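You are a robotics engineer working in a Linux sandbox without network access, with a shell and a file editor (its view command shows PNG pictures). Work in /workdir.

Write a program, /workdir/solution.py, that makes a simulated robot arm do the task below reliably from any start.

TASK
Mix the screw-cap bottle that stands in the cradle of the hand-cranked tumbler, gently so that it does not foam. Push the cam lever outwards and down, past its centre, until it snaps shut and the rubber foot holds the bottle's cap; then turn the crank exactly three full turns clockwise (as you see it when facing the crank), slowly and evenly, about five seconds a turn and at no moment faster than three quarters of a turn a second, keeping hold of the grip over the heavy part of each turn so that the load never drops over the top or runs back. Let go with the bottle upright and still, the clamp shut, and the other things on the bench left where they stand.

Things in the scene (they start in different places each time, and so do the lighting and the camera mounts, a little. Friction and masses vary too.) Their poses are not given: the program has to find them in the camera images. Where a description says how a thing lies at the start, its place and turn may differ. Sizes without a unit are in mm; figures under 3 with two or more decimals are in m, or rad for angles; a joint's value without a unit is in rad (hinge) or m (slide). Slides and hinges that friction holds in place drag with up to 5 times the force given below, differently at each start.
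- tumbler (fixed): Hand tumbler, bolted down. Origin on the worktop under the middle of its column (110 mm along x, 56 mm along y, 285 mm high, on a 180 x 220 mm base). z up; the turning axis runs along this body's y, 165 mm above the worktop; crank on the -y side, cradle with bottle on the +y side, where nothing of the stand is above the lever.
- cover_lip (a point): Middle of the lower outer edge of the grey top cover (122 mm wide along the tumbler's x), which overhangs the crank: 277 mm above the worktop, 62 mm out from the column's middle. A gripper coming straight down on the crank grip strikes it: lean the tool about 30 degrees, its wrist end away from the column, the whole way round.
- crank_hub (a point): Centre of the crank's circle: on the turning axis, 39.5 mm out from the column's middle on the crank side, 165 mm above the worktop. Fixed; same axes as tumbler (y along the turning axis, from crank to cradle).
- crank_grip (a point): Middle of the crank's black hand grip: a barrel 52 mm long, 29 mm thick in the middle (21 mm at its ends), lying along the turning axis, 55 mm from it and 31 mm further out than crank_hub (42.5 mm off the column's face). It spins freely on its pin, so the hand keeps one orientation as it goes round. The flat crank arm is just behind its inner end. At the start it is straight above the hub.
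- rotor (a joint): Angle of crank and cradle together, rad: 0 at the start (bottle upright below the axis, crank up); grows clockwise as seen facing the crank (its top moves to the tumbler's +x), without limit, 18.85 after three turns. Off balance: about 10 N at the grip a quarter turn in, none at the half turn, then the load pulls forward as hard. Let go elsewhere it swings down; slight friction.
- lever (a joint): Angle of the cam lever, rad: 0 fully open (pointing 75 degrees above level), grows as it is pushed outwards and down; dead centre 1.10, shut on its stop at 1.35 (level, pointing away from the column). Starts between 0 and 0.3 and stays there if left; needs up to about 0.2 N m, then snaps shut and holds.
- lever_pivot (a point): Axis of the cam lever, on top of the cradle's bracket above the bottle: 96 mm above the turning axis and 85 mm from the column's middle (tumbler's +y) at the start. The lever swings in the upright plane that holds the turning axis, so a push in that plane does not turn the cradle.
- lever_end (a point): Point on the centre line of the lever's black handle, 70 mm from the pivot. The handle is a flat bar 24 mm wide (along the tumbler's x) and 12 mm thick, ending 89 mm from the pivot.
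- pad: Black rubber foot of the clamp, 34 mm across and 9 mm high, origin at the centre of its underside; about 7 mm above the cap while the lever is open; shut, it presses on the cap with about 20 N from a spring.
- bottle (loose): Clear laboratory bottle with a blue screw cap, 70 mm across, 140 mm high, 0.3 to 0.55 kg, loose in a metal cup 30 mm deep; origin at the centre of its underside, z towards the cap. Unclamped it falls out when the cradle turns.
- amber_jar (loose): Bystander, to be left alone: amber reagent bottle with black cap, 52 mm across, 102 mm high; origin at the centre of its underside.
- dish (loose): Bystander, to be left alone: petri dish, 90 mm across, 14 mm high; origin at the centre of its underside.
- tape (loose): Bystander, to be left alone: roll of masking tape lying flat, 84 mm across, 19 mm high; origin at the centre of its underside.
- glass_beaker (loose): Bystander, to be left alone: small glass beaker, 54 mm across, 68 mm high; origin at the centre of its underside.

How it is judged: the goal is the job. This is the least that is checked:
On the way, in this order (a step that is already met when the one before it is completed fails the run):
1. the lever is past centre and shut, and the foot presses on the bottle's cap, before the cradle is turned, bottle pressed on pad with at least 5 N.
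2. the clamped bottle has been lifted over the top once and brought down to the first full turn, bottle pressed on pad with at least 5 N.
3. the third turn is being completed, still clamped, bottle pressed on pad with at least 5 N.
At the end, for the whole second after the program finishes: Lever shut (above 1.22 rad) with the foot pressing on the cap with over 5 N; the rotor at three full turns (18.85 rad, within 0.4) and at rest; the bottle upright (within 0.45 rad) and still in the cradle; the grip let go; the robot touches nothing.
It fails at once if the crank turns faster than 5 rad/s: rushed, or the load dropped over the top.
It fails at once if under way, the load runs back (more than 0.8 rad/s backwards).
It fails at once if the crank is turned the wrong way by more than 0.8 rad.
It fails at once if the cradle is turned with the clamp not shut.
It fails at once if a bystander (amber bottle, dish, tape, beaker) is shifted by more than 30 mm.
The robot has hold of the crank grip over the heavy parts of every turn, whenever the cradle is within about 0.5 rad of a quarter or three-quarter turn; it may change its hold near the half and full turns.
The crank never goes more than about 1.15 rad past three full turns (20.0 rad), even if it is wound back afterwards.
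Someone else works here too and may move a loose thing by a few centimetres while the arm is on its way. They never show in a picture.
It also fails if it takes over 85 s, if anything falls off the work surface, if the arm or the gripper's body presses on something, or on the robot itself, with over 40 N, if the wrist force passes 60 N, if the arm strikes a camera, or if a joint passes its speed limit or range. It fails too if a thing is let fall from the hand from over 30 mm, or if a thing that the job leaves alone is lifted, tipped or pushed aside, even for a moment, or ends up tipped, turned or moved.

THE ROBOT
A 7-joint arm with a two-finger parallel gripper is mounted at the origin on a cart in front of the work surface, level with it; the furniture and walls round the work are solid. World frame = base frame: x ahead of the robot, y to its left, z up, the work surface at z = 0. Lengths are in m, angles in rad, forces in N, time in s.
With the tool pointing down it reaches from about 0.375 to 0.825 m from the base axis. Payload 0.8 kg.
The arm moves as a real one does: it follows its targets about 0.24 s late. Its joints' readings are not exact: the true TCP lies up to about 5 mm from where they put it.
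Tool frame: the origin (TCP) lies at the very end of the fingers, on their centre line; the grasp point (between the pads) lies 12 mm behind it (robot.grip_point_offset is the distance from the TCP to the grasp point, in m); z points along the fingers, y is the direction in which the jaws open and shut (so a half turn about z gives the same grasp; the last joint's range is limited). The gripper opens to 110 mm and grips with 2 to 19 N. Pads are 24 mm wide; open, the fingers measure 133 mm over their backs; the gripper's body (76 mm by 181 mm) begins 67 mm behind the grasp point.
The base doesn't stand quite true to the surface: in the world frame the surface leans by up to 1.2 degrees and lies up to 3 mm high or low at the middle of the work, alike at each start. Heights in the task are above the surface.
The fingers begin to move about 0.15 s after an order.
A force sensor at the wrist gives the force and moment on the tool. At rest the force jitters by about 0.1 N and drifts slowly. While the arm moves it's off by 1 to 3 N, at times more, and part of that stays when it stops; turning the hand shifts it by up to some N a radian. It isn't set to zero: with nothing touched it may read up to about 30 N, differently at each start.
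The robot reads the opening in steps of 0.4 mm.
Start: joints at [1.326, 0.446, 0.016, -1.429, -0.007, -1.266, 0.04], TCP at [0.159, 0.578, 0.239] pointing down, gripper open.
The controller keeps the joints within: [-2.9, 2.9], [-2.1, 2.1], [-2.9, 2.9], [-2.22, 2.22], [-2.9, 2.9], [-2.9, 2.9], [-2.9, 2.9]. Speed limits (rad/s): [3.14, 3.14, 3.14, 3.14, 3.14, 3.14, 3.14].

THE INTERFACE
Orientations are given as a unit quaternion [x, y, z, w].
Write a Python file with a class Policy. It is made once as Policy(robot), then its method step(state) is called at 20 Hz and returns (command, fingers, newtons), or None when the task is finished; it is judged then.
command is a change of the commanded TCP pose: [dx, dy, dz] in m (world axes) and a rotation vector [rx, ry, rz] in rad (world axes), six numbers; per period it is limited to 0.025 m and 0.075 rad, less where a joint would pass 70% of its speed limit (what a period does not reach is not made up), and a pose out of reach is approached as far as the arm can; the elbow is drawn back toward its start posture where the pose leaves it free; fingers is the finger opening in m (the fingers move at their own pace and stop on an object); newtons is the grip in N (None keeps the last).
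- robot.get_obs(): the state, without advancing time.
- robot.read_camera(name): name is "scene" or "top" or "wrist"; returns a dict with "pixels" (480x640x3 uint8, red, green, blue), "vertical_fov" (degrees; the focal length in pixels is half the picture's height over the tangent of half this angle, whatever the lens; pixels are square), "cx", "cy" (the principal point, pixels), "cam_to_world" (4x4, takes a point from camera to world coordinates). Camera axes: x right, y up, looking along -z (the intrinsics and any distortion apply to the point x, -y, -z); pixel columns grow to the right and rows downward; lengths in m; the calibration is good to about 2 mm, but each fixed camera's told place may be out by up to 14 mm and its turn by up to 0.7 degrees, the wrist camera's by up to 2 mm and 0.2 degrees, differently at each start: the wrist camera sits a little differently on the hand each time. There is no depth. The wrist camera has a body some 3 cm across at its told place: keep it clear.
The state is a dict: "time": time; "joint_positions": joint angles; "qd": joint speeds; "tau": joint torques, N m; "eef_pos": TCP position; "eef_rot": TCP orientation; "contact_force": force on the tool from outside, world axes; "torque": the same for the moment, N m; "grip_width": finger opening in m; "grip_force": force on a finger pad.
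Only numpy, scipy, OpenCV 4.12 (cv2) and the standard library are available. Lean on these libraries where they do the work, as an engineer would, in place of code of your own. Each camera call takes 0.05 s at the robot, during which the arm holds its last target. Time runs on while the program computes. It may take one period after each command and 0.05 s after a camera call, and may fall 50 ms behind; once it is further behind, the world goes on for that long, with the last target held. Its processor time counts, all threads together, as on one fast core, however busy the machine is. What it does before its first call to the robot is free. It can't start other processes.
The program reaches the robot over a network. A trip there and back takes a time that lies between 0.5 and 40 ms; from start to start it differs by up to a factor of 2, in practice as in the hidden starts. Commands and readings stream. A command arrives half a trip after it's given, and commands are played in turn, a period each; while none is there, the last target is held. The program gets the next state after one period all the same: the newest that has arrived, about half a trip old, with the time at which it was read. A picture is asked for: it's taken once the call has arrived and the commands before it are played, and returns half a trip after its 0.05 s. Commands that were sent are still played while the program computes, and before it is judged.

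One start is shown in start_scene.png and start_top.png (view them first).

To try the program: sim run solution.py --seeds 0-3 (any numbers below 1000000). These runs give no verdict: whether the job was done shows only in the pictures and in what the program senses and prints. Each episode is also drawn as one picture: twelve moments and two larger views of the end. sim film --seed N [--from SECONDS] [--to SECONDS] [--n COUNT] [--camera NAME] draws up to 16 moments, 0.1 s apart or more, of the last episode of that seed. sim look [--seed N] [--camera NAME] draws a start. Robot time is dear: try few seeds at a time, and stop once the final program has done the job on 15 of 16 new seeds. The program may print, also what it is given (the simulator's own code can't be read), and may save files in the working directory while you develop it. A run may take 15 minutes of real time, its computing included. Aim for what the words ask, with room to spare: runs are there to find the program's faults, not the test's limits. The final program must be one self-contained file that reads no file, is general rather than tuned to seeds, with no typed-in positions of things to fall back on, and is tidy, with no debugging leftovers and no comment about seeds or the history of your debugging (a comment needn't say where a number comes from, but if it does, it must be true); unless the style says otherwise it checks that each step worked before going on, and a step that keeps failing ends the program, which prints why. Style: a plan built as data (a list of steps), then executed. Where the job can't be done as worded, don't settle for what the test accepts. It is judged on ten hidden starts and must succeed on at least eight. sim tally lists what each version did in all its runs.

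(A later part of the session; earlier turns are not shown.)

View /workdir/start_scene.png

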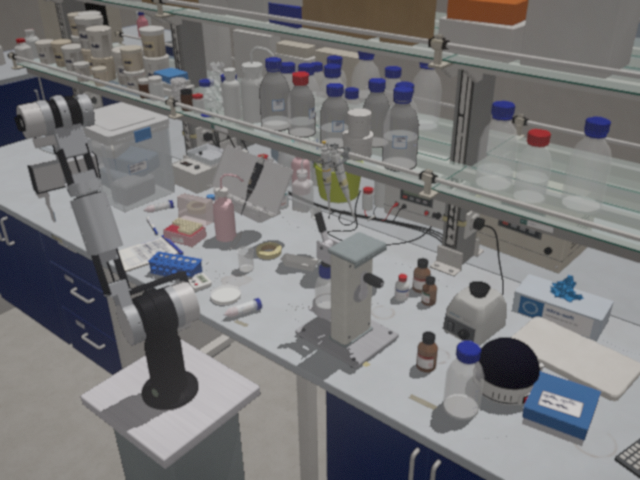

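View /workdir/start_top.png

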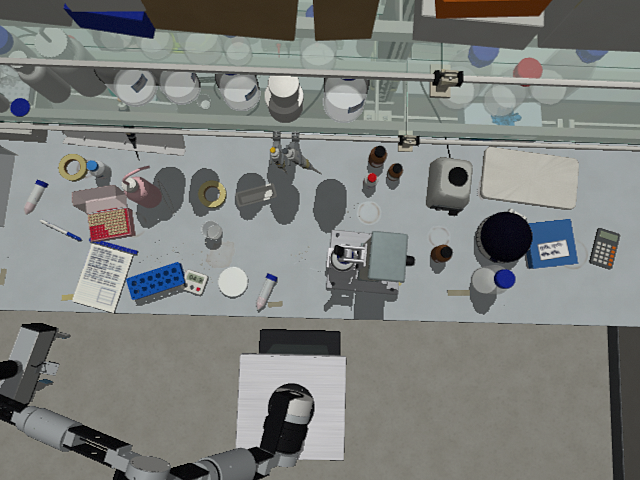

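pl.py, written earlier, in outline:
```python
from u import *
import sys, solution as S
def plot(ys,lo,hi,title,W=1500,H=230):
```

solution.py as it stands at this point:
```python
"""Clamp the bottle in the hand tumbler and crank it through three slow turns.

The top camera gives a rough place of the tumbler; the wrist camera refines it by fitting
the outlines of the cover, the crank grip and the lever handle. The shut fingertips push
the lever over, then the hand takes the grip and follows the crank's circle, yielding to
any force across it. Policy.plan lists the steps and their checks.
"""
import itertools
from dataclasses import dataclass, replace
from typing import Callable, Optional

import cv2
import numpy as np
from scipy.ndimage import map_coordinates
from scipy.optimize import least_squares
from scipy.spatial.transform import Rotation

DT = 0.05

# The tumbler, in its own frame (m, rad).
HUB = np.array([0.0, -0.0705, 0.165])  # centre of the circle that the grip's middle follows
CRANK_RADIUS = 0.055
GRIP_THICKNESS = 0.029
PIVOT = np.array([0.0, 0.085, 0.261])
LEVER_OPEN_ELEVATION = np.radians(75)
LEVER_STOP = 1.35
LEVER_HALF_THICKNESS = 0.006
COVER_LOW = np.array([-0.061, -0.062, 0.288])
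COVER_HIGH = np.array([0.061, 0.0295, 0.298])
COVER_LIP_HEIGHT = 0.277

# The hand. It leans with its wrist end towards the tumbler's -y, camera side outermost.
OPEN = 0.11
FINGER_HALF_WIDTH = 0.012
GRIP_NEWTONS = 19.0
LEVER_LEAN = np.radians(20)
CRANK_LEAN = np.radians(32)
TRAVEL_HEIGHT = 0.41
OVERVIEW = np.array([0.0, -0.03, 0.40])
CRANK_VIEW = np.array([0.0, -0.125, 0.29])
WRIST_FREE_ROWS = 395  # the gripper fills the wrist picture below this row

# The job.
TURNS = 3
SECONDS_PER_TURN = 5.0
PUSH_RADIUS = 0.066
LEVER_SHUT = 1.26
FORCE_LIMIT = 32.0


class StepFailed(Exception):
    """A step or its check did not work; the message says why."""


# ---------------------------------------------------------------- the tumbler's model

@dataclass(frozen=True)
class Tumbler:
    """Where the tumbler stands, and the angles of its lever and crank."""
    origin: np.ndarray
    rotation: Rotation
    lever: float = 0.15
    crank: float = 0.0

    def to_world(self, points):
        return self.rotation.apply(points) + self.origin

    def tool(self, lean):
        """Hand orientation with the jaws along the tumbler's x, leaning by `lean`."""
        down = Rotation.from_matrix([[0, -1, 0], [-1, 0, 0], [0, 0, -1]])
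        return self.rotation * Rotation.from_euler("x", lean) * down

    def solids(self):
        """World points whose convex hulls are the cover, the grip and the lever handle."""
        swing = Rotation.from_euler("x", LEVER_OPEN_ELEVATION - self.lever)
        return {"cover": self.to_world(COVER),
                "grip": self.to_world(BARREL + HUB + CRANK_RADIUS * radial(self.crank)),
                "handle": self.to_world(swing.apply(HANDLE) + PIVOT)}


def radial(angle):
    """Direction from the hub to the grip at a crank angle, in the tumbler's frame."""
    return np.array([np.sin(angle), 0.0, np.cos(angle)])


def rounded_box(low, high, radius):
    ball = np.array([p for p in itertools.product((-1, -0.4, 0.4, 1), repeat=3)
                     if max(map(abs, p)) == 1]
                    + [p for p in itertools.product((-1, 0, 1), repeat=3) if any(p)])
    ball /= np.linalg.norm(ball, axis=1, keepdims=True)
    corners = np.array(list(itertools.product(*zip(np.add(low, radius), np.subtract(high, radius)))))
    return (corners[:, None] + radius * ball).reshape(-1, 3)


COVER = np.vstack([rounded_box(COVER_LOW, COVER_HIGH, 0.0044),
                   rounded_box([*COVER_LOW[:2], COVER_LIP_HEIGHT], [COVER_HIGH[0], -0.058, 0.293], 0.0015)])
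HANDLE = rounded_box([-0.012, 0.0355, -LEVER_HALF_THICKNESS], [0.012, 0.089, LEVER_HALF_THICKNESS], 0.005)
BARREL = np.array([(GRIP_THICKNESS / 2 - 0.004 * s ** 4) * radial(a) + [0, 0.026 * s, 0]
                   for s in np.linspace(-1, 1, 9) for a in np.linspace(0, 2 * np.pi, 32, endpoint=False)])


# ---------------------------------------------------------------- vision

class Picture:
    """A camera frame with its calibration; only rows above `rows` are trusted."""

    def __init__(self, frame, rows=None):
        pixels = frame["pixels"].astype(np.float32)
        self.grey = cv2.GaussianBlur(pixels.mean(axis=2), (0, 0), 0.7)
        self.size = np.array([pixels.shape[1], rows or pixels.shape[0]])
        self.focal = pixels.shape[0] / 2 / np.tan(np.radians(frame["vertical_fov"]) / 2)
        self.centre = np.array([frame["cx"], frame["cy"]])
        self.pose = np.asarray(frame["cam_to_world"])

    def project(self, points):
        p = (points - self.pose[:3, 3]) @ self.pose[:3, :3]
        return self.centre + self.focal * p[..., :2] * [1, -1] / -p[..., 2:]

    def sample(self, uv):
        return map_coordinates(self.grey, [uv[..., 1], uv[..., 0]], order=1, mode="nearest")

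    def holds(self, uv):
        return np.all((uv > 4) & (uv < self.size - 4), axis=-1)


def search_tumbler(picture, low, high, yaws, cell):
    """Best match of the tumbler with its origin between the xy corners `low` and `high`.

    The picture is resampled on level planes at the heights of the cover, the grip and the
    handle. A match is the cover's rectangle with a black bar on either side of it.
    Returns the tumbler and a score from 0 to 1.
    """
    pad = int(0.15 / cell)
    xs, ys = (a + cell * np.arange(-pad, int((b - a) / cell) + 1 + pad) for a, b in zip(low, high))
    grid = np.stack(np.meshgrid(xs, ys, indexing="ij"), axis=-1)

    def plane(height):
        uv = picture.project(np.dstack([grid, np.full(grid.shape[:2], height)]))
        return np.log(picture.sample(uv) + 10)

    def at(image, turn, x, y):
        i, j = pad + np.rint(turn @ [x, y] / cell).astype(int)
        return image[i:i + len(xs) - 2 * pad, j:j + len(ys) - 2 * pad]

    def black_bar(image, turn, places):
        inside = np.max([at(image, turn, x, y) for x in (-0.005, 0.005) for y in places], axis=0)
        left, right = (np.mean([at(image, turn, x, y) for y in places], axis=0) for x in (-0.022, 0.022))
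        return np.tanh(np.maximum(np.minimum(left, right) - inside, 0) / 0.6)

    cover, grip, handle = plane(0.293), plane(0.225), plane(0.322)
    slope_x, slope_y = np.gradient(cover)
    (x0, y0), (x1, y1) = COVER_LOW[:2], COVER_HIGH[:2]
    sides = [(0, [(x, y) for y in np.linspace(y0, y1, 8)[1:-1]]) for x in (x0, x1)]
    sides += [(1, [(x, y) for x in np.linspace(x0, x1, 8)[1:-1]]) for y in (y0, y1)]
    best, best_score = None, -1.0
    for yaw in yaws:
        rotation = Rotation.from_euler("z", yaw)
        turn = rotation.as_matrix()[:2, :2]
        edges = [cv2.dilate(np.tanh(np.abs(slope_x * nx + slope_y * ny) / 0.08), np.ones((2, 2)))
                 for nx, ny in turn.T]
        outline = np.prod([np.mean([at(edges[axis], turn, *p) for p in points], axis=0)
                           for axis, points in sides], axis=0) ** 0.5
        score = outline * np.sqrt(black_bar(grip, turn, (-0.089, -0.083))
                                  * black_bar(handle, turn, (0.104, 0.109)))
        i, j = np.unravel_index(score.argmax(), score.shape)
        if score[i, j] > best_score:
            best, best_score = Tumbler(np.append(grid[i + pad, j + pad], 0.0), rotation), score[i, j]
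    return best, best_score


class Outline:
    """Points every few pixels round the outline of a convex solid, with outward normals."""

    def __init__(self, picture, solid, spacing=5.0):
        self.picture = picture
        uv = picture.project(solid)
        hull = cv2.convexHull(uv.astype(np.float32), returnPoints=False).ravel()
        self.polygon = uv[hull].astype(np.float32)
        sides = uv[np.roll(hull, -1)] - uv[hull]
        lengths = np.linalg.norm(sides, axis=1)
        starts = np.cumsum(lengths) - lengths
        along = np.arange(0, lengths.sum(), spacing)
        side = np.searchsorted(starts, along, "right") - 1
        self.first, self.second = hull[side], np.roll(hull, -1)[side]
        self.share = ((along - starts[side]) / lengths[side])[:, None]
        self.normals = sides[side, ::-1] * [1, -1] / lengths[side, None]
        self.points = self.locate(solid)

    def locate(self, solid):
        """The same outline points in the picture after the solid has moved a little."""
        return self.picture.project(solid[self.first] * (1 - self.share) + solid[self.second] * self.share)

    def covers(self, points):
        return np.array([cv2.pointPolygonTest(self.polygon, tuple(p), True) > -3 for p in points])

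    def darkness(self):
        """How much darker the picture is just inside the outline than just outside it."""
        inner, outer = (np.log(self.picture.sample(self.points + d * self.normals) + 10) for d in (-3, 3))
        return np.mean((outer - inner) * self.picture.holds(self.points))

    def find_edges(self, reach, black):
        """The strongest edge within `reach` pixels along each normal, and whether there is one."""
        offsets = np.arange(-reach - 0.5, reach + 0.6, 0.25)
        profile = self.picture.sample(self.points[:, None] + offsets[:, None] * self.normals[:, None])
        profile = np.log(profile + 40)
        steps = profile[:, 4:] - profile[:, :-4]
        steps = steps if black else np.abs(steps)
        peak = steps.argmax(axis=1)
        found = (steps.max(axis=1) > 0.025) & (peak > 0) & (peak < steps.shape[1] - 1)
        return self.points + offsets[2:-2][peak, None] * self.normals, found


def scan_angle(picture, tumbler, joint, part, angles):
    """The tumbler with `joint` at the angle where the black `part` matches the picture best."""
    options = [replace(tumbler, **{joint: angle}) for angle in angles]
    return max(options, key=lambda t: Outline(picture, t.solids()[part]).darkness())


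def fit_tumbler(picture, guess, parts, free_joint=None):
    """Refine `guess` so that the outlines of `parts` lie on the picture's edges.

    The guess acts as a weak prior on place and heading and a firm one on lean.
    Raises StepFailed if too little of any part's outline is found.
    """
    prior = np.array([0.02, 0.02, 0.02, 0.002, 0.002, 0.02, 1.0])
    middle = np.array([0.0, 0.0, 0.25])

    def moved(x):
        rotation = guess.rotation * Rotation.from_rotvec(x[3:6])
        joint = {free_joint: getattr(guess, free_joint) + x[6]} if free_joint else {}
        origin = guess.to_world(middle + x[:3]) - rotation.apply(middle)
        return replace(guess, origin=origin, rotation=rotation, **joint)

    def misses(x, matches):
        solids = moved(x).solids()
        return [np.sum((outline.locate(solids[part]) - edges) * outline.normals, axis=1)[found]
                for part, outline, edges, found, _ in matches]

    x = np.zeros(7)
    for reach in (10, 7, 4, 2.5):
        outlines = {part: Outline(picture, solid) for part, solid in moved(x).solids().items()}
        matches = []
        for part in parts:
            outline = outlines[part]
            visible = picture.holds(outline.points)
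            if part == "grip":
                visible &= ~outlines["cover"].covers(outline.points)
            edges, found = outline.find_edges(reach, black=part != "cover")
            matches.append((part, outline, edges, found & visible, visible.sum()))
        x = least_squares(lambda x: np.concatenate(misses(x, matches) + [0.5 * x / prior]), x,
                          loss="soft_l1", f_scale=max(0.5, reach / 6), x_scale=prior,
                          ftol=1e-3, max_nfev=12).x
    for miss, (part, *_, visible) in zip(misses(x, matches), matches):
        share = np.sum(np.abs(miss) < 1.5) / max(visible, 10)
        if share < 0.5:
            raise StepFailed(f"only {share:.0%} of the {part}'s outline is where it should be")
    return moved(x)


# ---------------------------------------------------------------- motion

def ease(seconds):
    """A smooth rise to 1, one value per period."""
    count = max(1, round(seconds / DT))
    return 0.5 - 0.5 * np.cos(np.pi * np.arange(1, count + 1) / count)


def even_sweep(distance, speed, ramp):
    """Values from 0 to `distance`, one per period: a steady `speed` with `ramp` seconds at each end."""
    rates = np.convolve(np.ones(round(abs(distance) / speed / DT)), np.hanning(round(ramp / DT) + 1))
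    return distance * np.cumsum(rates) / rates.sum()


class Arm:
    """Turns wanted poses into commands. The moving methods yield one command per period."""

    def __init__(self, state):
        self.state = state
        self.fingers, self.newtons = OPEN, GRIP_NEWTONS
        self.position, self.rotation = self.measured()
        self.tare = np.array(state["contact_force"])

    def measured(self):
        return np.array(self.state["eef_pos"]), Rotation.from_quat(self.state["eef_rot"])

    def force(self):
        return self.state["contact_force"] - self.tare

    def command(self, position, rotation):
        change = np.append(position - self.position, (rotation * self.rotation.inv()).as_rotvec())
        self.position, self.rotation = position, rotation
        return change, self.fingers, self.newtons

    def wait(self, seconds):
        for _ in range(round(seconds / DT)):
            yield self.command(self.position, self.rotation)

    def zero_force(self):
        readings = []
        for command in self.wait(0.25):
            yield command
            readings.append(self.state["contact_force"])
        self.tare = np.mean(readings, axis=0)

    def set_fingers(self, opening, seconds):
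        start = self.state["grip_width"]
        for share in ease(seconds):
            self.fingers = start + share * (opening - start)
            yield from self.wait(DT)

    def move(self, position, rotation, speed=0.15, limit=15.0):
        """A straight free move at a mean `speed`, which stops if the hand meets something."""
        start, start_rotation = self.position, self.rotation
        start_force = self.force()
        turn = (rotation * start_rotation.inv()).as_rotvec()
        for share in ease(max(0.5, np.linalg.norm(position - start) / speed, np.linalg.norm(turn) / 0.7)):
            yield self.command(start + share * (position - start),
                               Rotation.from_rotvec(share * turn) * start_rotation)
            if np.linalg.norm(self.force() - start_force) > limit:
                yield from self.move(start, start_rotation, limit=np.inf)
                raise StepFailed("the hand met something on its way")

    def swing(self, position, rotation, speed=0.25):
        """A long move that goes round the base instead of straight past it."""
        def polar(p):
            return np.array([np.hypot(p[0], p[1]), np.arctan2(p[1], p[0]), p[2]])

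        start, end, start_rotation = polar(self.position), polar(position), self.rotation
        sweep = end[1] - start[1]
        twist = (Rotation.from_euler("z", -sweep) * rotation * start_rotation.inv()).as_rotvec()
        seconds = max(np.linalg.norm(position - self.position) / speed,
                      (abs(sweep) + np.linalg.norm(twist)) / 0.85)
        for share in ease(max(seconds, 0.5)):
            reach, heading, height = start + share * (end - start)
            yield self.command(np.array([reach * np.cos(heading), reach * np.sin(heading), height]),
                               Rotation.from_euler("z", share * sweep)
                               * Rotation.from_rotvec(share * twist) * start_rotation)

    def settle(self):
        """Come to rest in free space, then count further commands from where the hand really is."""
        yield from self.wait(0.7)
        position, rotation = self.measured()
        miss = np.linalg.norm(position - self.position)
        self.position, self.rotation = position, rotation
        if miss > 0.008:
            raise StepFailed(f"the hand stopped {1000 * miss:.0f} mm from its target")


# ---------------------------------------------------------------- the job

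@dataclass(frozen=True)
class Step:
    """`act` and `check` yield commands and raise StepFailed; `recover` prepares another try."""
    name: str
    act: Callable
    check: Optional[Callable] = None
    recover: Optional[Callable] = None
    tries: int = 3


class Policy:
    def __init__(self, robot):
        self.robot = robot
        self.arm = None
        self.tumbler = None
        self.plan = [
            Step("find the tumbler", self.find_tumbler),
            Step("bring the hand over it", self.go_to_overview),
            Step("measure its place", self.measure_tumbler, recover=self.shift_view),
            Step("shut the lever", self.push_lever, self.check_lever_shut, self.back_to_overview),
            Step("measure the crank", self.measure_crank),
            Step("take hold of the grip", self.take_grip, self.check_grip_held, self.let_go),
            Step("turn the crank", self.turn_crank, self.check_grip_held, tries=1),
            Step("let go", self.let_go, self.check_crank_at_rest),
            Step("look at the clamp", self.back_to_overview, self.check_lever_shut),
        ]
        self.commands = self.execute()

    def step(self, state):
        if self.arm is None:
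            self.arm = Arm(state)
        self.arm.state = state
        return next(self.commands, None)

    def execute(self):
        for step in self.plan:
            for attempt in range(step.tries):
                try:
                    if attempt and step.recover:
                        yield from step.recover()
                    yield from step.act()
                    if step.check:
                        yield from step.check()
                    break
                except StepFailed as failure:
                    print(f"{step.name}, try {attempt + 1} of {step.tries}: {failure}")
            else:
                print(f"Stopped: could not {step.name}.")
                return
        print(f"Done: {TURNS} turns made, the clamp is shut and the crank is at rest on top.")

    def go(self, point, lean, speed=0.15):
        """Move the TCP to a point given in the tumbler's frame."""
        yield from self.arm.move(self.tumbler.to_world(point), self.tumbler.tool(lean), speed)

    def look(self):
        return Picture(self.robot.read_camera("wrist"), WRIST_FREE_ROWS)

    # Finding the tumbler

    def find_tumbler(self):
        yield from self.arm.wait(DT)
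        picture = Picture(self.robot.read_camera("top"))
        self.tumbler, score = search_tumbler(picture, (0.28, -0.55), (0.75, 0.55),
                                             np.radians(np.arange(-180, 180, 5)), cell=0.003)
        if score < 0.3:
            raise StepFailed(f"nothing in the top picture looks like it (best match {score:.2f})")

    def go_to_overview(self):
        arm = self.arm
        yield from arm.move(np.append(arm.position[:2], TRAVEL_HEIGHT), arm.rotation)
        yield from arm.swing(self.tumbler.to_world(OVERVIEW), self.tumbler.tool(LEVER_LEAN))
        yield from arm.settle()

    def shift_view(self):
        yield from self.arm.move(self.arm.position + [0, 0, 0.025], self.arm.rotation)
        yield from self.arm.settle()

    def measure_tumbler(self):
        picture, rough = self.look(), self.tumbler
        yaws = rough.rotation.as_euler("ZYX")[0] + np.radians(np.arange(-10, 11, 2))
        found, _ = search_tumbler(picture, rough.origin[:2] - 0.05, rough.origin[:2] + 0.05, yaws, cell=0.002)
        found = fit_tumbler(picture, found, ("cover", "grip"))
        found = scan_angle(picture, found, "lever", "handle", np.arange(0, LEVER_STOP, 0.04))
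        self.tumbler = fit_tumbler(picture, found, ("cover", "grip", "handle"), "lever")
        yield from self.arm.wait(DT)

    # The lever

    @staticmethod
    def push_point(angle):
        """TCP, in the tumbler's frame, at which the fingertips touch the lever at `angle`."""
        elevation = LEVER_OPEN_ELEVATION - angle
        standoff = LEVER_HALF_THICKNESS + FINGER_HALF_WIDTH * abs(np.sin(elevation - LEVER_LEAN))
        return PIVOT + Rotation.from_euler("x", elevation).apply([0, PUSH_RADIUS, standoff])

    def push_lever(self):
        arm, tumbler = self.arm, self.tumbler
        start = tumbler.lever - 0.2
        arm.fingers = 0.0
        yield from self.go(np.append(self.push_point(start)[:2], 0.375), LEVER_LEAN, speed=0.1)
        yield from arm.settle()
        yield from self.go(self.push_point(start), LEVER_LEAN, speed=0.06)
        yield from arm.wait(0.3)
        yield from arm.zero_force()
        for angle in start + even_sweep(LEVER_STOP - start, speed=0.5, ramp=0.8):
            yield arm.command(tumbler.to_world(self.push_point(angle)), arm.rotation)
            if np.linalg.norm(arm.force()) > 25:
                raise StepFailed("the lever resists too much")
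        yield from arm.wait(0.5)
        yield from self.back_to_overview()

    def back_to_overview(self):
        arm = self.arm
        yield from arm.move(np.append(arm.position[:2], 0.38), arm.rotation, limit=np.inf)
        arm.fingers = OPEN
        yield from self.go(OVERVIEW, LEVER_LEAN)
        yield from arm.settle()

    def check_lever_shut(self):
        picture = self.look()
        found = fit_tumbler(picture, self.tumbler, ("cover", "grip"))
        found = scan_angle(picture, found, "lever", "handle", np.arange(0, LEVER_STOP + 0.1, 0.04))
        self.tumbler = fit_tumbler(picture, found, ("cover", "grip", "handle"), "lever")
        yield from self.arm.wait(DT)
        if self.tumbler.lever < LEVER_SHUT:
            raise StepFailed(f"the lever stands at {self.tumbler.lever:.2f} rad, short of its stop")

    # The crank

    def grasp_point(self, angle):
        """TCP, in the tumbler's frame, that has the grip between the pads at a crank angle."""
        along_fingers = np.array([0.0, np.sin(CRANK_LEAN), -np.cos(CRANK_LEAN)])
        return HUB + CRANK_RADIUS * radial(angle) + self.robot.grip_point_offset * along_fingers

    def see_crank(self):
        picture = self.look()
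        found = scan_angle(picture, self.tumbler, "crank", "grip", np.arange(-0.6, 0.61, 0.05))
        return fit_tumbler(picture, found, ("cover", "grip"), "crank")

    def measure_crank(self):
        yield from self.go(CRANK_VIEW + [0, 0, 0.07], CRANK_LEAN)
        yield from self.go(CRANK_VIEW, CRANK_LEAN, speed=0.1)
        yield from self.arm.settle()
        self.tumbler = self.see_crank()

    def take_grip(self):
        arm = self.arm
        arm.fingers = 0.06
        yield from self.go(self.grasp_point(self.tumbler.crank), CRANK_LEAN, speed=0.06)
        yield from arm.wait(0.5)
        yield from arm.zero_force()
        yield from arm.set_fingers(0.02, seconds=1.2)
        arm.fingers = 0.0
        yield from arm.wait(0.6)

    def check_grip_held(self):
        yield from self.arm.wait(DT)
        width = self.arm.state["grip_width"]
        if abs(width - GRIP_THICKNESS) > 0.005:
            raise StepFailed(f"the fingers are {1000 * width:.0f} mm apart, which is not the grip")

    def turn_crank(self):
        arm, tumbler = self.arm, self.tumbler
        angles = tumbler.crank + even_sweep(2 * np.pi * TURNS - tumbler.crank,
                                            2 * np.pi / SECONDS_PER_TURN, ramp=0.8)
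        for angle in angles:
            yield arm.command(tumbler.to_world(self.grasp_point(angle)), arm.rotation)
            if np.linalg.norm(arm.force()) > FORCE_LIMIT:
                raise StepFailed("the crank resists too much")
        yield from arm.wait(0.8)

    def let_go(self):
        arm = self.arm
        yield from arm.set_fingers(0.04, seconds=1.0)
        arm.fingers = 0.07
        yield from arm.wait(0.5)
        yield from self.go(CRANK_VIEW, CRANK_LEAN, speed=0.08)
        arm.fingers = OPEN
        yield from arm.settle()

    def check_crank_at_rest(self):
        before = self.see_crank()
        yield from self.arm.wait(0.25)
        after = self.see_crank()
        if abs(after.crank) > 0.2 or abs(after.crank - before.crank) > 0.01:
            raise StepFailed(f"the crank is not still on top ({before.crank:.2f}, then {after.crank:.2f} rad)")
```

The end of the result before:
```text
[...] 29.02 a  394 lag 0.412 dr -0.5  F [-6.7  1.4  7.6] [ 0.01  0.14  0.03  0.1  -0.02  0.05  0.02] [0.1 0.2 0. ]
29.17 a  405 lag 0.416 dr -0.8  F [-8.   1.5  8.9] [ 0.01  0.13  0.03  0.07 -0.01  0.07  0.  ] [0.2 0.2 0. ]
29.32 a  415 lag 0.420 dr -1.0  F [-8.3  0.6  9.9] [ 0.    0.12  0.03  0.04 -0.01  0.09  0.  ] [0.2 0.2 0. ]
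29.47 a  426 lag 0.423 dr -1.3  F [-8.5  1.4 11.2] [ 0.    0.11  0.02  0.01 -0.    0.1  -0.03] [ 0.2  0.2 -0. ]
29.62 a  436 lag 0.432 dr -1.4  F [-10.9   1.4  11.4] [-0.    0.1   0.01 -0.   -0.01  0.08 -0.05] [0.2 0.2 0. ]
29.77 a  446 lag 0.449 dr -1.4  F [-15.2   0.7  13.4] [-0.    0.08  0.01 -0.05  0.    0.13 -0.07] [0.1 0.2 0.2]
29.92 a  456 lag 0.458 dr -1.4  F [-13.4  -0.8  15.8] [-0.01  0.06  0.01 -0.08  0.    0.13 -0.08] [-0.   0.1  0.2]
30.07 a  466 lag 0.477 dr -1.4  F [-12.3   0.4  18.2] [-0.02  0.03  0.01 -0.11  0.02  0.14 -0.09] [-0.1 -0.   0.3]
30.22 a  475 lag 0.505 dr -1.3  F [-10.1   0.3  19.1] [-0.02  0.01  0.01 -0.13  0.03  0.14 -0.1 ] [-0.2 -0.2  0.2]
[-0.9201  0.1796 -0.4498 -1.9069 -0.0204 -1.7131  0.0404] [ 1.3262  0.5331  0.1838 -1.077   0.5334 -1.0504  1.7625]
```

```bash
cd /workdir; cat > e.py <<'E'
from pl import *
from scipy.optimize import least_squares
from scipy.signal import lfilter
log,ims=pickle.load(open(sys.argv[1],'rb'))
P=np.array([l['eef_pos'] for l in log]);G=np.array([l['tgt'] for l in log]);cur=np.array([l['cur'] for l in log])
def model(p):
    n=np.arange(len(G));g=np.stack([np.interp(n-p[0]/.05,n,G[:,k]) for k in range(3)],1)-G[0]
    for tau in p[1:]:
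        a=np.exp(-.05/tau);g=lfilter([1-a],[1,-a],g,axis=0)
    return g+G[0]
free=~np.isin(cur,['turn the crank','let go'])
r=least_squares(lambda p:(model(p)-P)[free].ravel(),[.12,.12],loss='soft_l1',f_scale=.001);print(r.x,np.abs(r.fun).mean())
D=(P-model(r.x))*1e3
m=cur=='turn the crank';t=S.Tumbler(**[l for l in log if l['cur']=='turn the crank'][0]['tb']);Ri=t.rotation.inv()
F=Ri.apply([l['F'] for l in log])[m];d=Ri.apply(D[m])
C=np.linalg.lstsq(np.c_[F,np.ones(len(F))],d,rcond=None)[0];print(C.T)
e=np.c_[F,np.ones(len(F))]@C
cv2.imwrite('m.png',np.vstack([plot(D.T,-8,8,'all')]+[plot([d[:,k],e[:,k],F[:,k]],-20,20,'defl, fit, F') for k in range(3)]))
E
python3 e.py d/run_2005.pkl
```

View /workdir/m.png

```text
[0.2173 0.0998] 0.000947953741752125
[[ 0.7723 -0.329   0.2858  2.8764]
 [ 0.0122 -0.0714  0.0099  0.2506]
 [ 0.1858 -0.0801  0.3007  2.0319]]
```

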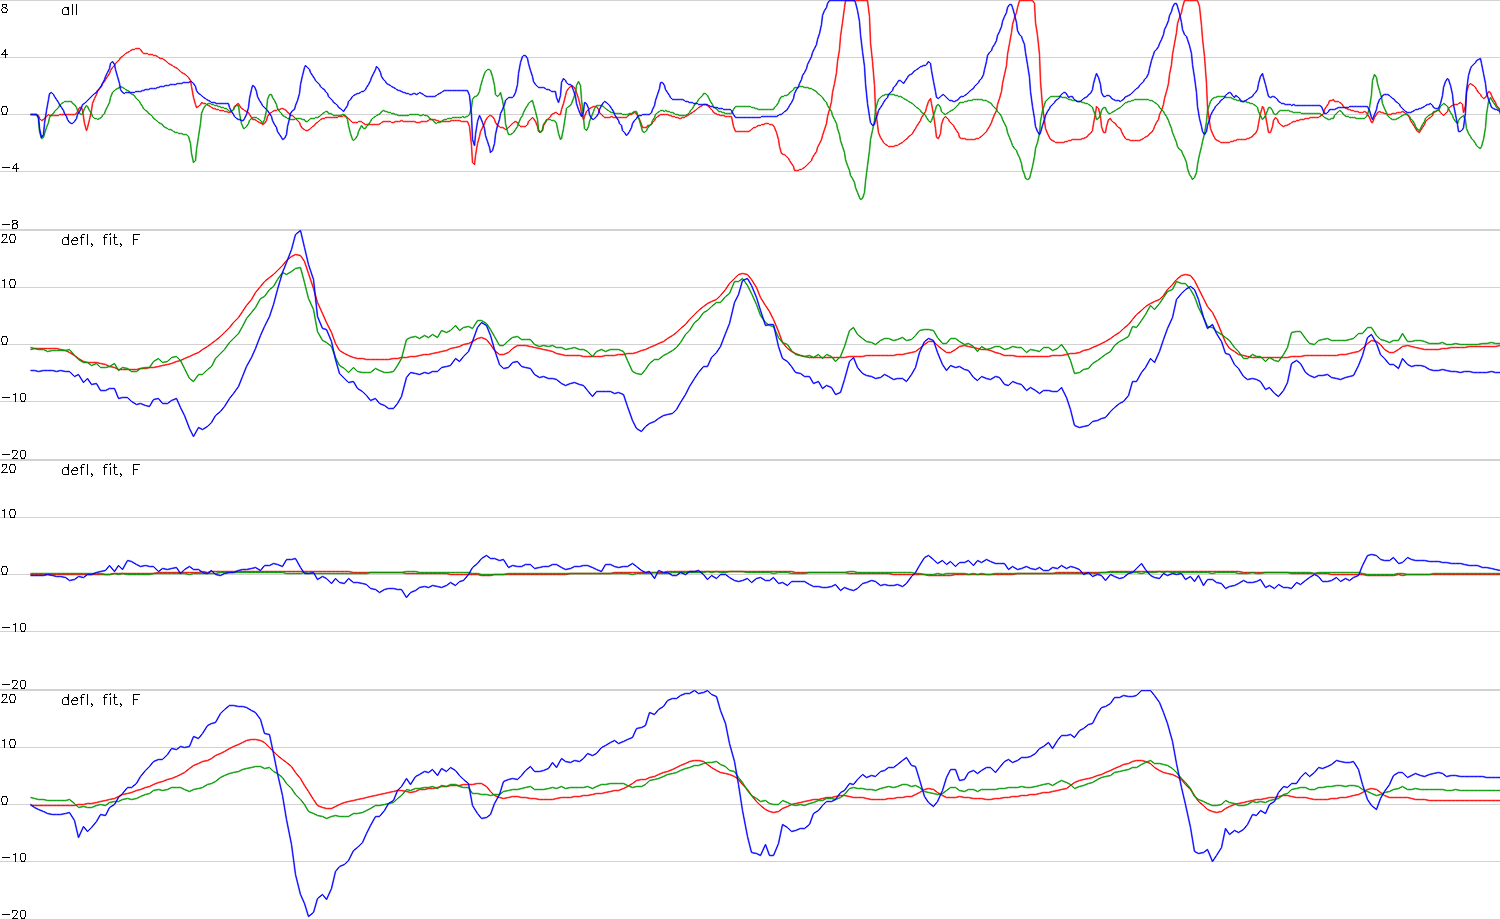

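```bash
cd /workdir; cat >> e.py <<'E'
off=np.array([[0,0,.1151],[0,.0322,.1151],[0,.0322,.2341],[0,-.0252,.2341],[0,-.0252,.2078],[0,-.0175,.2078],[0,-.0175,.1445],[0,0,.1445]])
sg=(1,1,1,-1,1,-1,1)
def jac(q):
    Rm=np.eye(3);p=np.zeros(3);A=[];O=[]
    for i in range(7):
        p=p+Rm@off[i];ax=np.eye(3)[2-i%2]*sg[i];A.append(Rm@ax);O.append(p);Rm=Rm@R.from_rotvec(ax*q[i]).as_matrix()
    p=p+Rm@off[7];return np.array([np.r_[np.cross(a,p-o),a] for a,o in zip(A,O)]).T
L=[l for l in log if l['cur']=='turn the crank']
r0=R.from_quat(L[0]['eef_rot'])
dq=np.array([np.linalg.pinv(jac(l['joint_positions']))@np.r_[x/1e3,(R.from_quat(l['eef_rot'])*r0.inv()).as_rotvec()] for l,x in zip(L,D[m])])
te=np.array([jac(l['joint_positions'])[:3].T@l['F'] for l in L]);tau=np.array([l['tau'] for l in L]);qd=np.array([l['qd'] for l in L])
cv2.imwrite('m.png',np.vstack([plot([dq[:,k]*300,te[:,k],tau[:,k]-(tau[0,k] if k==1 else 0),qd[:,k]*30],-14,14,'j%d: dq*300 (red), ext torque (green), tau (blue), qd*30'%(k+1)) for k in range(6)]))
E
python3 e.py d/run_2005.pkl
```

View /workdir/m.png

```text
[0.2173 0.0998] 0.000947953741752125
[[ 0.7723 -0.329   0.2858  2.8764]
 [ 0.0122 -0.0714  0.0099  0.2506]
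 [ 0.1858 -0.0801  0.3007  2.0319]]
```

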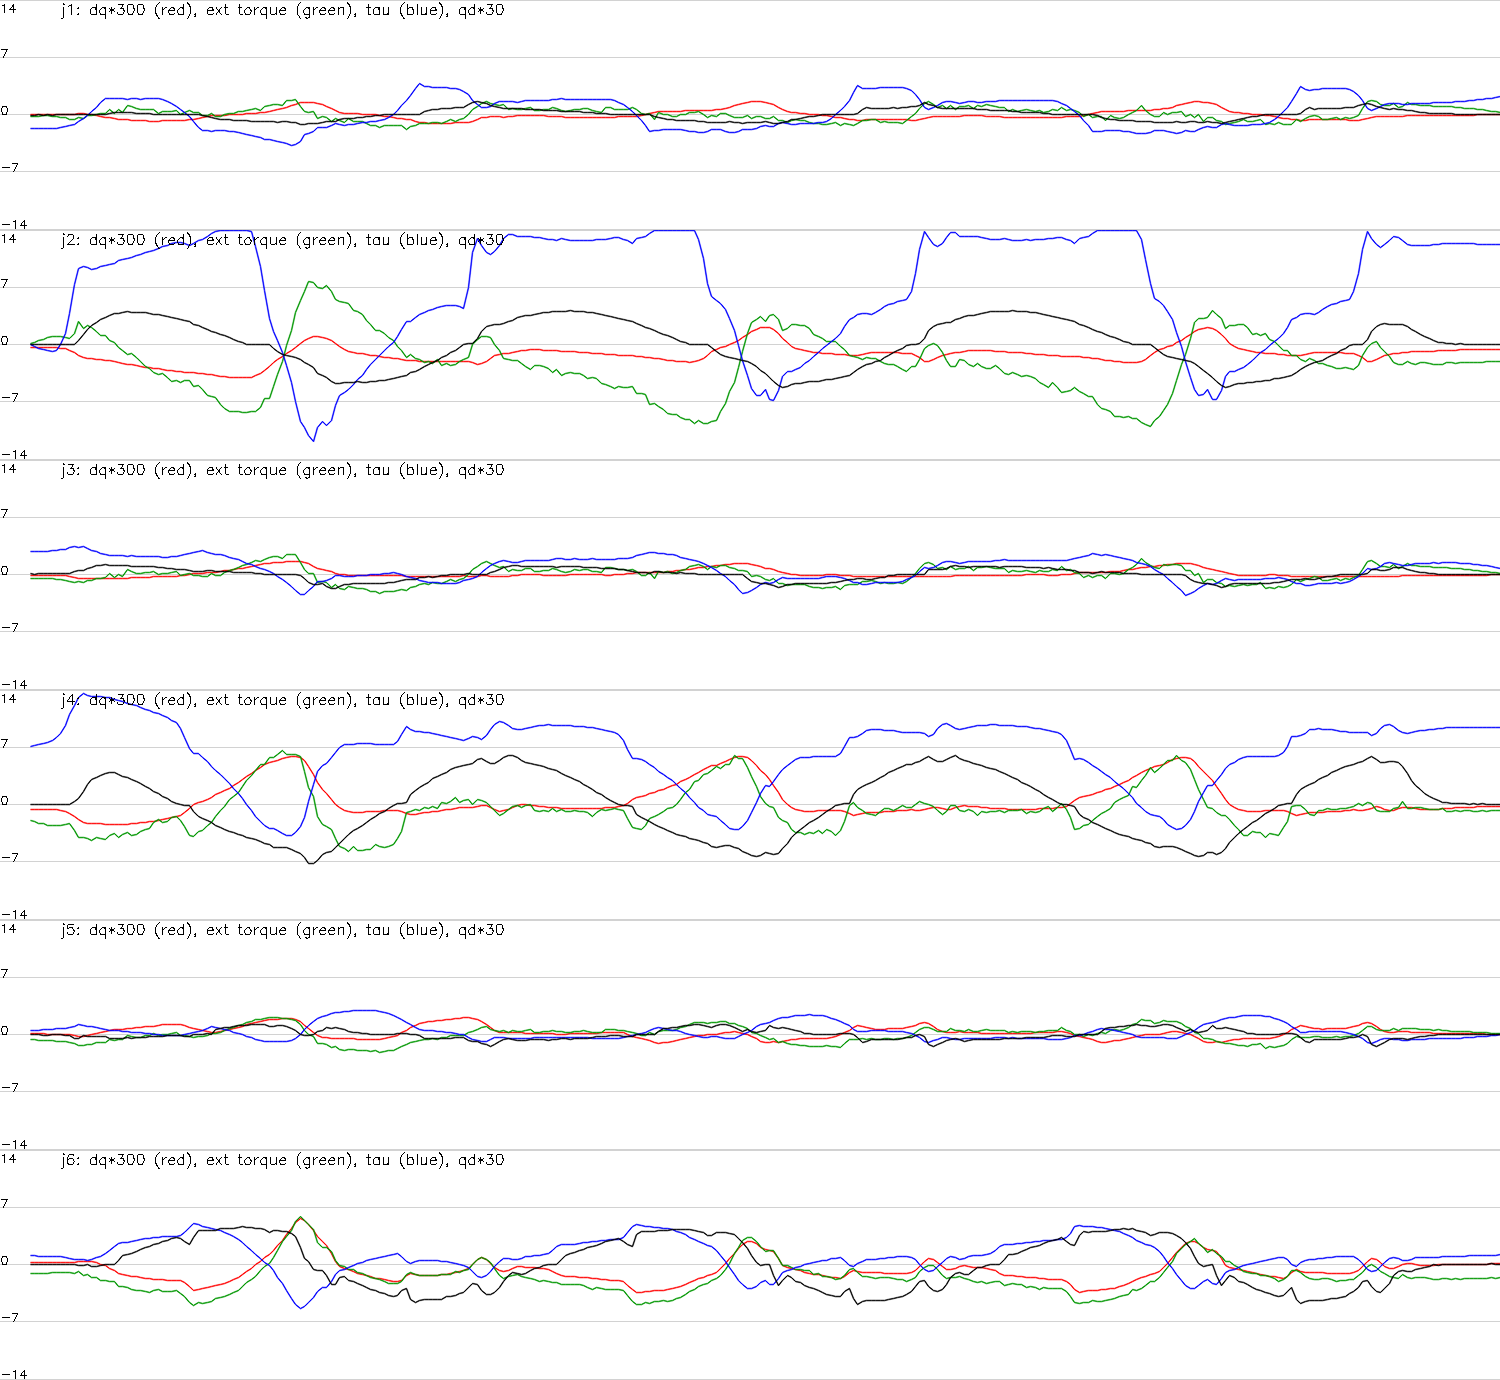

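```bash
cd /workdir; python3 - <<'E'
s=open('solution.py').read()
def rep(a,b):
    global s
    assert s.count(a)==1,a
    s=s.replace(a,b)
rep('''then the hand takes the grip and follows the crank's circle, yielding to
any force across it. Policy''','''then the hand takes the grip and follows the crank's circle, correcting
its centre on the way. Policy''')
rep('''FORCE_LIMIT = 32.0
''','''LEVER_FORCE_LIMIT = 25.0
CRANK_FORCE_LIMIT = 38.0

# Cranking. The arm gives way under the load (m/N, in the tumbler's axes), so it is led by as much.
ARM_GIVE = 1e-3 * np.array([[0.7, 0.0, 0.3], [0.0, 0.0, 0.0], [0.3, 0.0, 0.5]])
IMBALANCE_NEWTONS = 10.0
DRAG_NEWTONS = 4.0
CENTRING_RATE = 1.5  # 1/s
CENTRING_RANGE = np.array([0.006, 0.0, 0.004])
''')
rep("> 25:","> LEVER_FORCE_LIMIT:")
rep("even_sweep(LEVER_STOP - start,","even_sweep(LEVER_STOP + 0.03 - start,")
rep('''        self.size =''','''        red, green, blue = np.moveaxis(pixels, 2, 0)
        self.blueness = (blue - np.maximum(red, green)) / (blue + 20)
        self.size =''')
rep('''    def sample(self, uv):
        return map_coordinates(self.grey, [uv[..., 1], uv[..., 0]], order=1, mode="nearest")
''','''    def sample(self, uv, image=None):
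        image = self.grey if image is None else image
        return map_coordinates(image, [uv[..., 1], uv[..., 0]], order=1, mode="nearest")
''')
rep("def search_tumbler(picture, low, high, yaws, cell):","def search_tumbler(picture, low, high, yaws, cell, cap_in_view):")
rep('''black bar on either side of it.
    Returns''','''black bar on either side of it and, if it
    is in view, the bottle's blue cap. Returns''')
rep('''    def plane(height):
        uv = picture.project(np.dstack([grid, np.full(grid.shape[:2], height)]))
        return np.log(picture.sample(uv) + 10)
''','''    def plane(height, image=None):
        return picture.sample(picture.project(np.dstack([grid, np.full(grid.shape[:2], height)])), image)
''')
rep('''np.max([at(image, turn, x, y) for x in (-0.005, 0.005)''','''np.mean([at(image, turn, x, y) for x in (-0.005, 0.005)''')
rep('''    cover, grip, handle = plane(0.293), plane(0.225), plane(0.322)
''','''    cover, grip, handle = (np.log(plane(height) + 10) for height in (0.293, 0.225, 0.322))
    cap = cv2.dilate(plane(0.2, picture.blueness), np.ones((round(0.06 / cell),) * 2))
    cap = np.clip(cap / 0.25, 0.4, 1.0)
''')
rep('''        i, j = np.unravel''','''        if cap_in_view:
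            score *= at(cap, turn, *PIVOT[:2])
        i, j = np.unravel''')
rep("cell=0.003)","cell=0.003, cap_in_view=True)")
rep("rough.origin[:2] + 0.05, yaws, cell=0.002)","rough.origin[:2] + 0.05, yaws,\n                                  cell=0.002, cap_in_view=False)")
rep("if score < 0.3:","if score < 0.25:")
rep('''    x = np.zeros(7)
''','''    def residuals(x, matches, scale):
        """Outline misses, flattened beyond `scale` pixels so that stray edges count little, and the prior."""
        return np.append(scale * np.arcsinh(np.concatenate(misses(x, matches)) / scale), 0.5 * x / prior)

    x = np.zeros(7)
''')
rep('''        x = least_squares(lambda x: np.concatenate(misses(x, matches) + [0.5 * x / prior]), x,
                          loss="soft_l1", f_scale=max(0.5, reach / 6), x_scale=prior,
                          ftol=1e-3, max_nfev=12).x
''','''        x = least_squares(residuals, x, args=(matches, reach / 4), x_scale=prior, ftol=1e-3, max_nfev=15).x
''')
a=s.index("    def turn_crank");b=s.index("    def let_go")
s=s[:a]+'''    def turn_crank(self):
        """Go round at an even pace, moving the circle's centre to where the crank holds the hand."""
        arm, tumbler = self.arm, self.tumbler
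        centre = self.grasp_point(0.0) - CRANK_RADIUS * radial(0.0)
        shift = np.zeros(3)
        for turned in even_sweep(2 * np.pi * TURNS - tumbler.crank, 2 * np.pi / SECONDS_PER_TURN, ramp=0.8):
            angle = tumbler.crank + turned
            drag = DRAG_NEWTONS * np.clip(min(turned, 2 * np.pi * TURNS - angle) / 0.15, 0, 1)
            lead = ARM_GIVE @ radial(angle + np.pi / 2) * (IMBALANCE_NEWTONS * np.sin(angle) + drag)
            yield arm.command(tumbler.to_world(self.grasp_point(angle) + shift + lead), arm.rotation)
            self.require_grip()
            if np.linalg.norm(arm.force()) > CRANK_FORCE_LIMIT:
                raise StepFailed("the crank resists too much")
            spoke = (tumbler.from_world(arm.measured()[0]) - centre - shift) * [1, 0, 1]
            shift += CENTRING_RATE * DT * spoke * (1 - CRANK_RADIUS / np.linalg.norm(spoke))
            shift = np.clip(shift, -CENTRING_RANGE, CENTRING_RANGE)
        yield from arm.wait(0.8)

'''+s[b:]
rep('''    def check_grip_held(self):
        yield from self.arm.wait(DT)
        width''','''    def check_grip_held(self):
        yield from self.arm.wait(DT)
        self.require_grip()

    def require_grip(self):
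        width''')
rep("> 0.005:","> 0.007:")
rep('''    def tool(self''','''    def from_world(self, points):
        return self.rotation.inv().apply(points - self.origin)

    def tool(self''')
open('solution.py','w').write(s)
E
sed -i 's/,\.003)/,.003,True)/; s/,\.002)/,.002,False)/' t.py; python3 t.py | awk '{printf "%s | ", $0; if(NR%2==0)print ""}'; cat solution.py wrap.py > dev.py; sim run dev.py --seeds 1;  python3 pl.py d/run_2005.pkl
```

View /workdir/m.png

```text
start_top.png [ 0.418 -0.19   0.   ] -5.0 0.85 0.31 0.62 | pics/look_1.png [ 0.466 -0.145  0.   ] -25.0 0.94 0.3 0.66 | 
pics/look_2.png [ 0.469 -0.142  0.   ] -20.0 0.91 0.36 0.62 | pics/look_3.png [ 0.484 -0.19   0.   ] -15.0 0.93 0.29 0.63 | 
pics/look_4.png [ 0.463 -0.097  0.   ] -5.0 0.87 0.38 0.62 | pics/look_5.png [ 0.448 -0.229  0.   ] -35.0 0.89 0.37 0.62 | 
pics/look_6.png [ 0.421 -0.256  0.   ] -5.0 0.72 0.31 0.62 | pics/look_9.png [ 0.403 -0.277  0.   ] -15.0 0.59 0.3 0.62 | 
pics/look_10.png [ 0.394 -0.253  0.   ] -55.0 0.73 0.28 0.62 | pics/look_11.png [ 0.49  -0.247  0.   ] -15.0 0.9 0.33 0.61 | 
pics/look_12.png [ 0.421 -0.154  0.   ] -10.0 0.83 0.19 0.59 | pics/look_13.png [ 0.418 -0.163  0.   ] -15.0 0.9 0.3 0.65 | 
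pics/look_14.png [ 0.484 -0.229  0.   ] -20.0 0.83 0.26 0.64 | pics/look_15.png [ 0.439 -0.175  0.   ] -10.0 0.89 0.41 0.61 | 
pics/look_16.png [ 0.412 -0.289  0.   ] -5.0 0.68 0.24 0.63 | pics/look_17.png [ 0.472 -0.169  0.   ] -30.0 0.92 0.32 0.64 | 
pics/look_18.png [ 0.448 -0.229  0.   ] -50.0 0.97 0.35 0.63 | pics/look_19.png [ 0.385 -0.097  0.   ] -25.0 0.87 0.16 0.61 | 
pics/look_20.png [ 0.445 -0.16   0.   ] -30.0 0.83 0.32 0.66 | pics/look_21.png [ 0.433 -0.262  0.   ] -30.0 0.88 0.38 0.62 | 
pics/look_22.png [ 0.502 -0.106  0.   ] -5.0 0.6 0.24 0.63 | pics/look_23.png [ 0.391 -0.262  0.   ] -40.0 0.93 0.4 0.58 | 
pics/look_24.png [ 0.433 -0.337  0.   ] -50.0 0.52 0.36 0.59 | pics/look_25.png [ 0.379 -0.238  0.   ] -20.0 0.86 0.33 0.63 | 
pics/look_26.png [ 0.451 -0.244  0.   ] -5.0 0.9 0.29 0.6 | pics/look_27.png [ 0.433 -0.22   0.   ] -40.0 0.94 0.33 0.63 | 
pics/look_28.png [ 0.424 -0.268  0.   ] -35.0 0.88 0.32 0.6 | pics/look_29.png [ 0.412 -0.22   0.   ] -25.0 0.92 0.3 0.62 | 
pics/look_30.png [ 0.463 -0.22   0.   ] -5.0 0.72 0.34 0.63 | pics/look_31.png [ 0.445 -0.289  0.   ] -10.0 0.92 0.39 0.63 | 
pics/look_32.png [ 0.463 -0.151  0.   ] -35.0 0.88 0.32 0.63 | [ 0.474 -0.166  0.   ] [ 0.      0.     -0.4014] 0.788778730152818 0.03832545200000226 | 
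[ 0.4477 -0.229   0.216 ] [ 0.0028  0.0015 -0.4199] 0.10963681392410579 0.14540479699999764 | [ 0.4473 -0.2286  0.2163] [ 0.0025  0.002  -0.4201] -0.0007840965423539647 | 
[ 0.4469 -0.229   0.2167] [-0.0003  0.0031 -0.4217] 0.002239156830333239 | seed 1: ran (46.5 s, 0.15 s of it while the program computed)
  peaks (forces smoothed over 0.04 s; joint_speed as a share of its limit): {'wrist_N': 18.68, 'joint_speed': 0.18}
  printed:
      fit [ 0.4476 -0.2295  0.2161] [-24.    0.1   0.1] lever 0.099 crank 0.000
      fit [ 0.4474 -0.2294  0.2159] [-24.1   0.2   0.2] lever 1.385 crank 0.000
      fit [ 0.4468 -0.2289  0.2163] [-24.2   0.2   0.1] lever 1.385 crank -0.000
      fit [ 0.4467 -0.2291  0.2165] [-24.    0.2  -0.1] lever 1.385 crank 0.006
      fit [ 0.4465 -0.2293  0.2167] [-24.4   0.2  -0.1] lever 1.385 crank 0.009
      fit [ 0.4476 -0.2294  0.2161] [-24.1  -0.    0.4] lever 1.391 crank -0.000
    Done: 3 turns made, the clamp is shut and the crank is at rest on top.
    d/run_2005.pkl [0.0, 0.1, 6.1, 6.2, 16.2, 18.3, 22.6, 39.3, 43.1]
seed 1 drawn, picture: /workdir/pics/film_4_1.png
1 run
```

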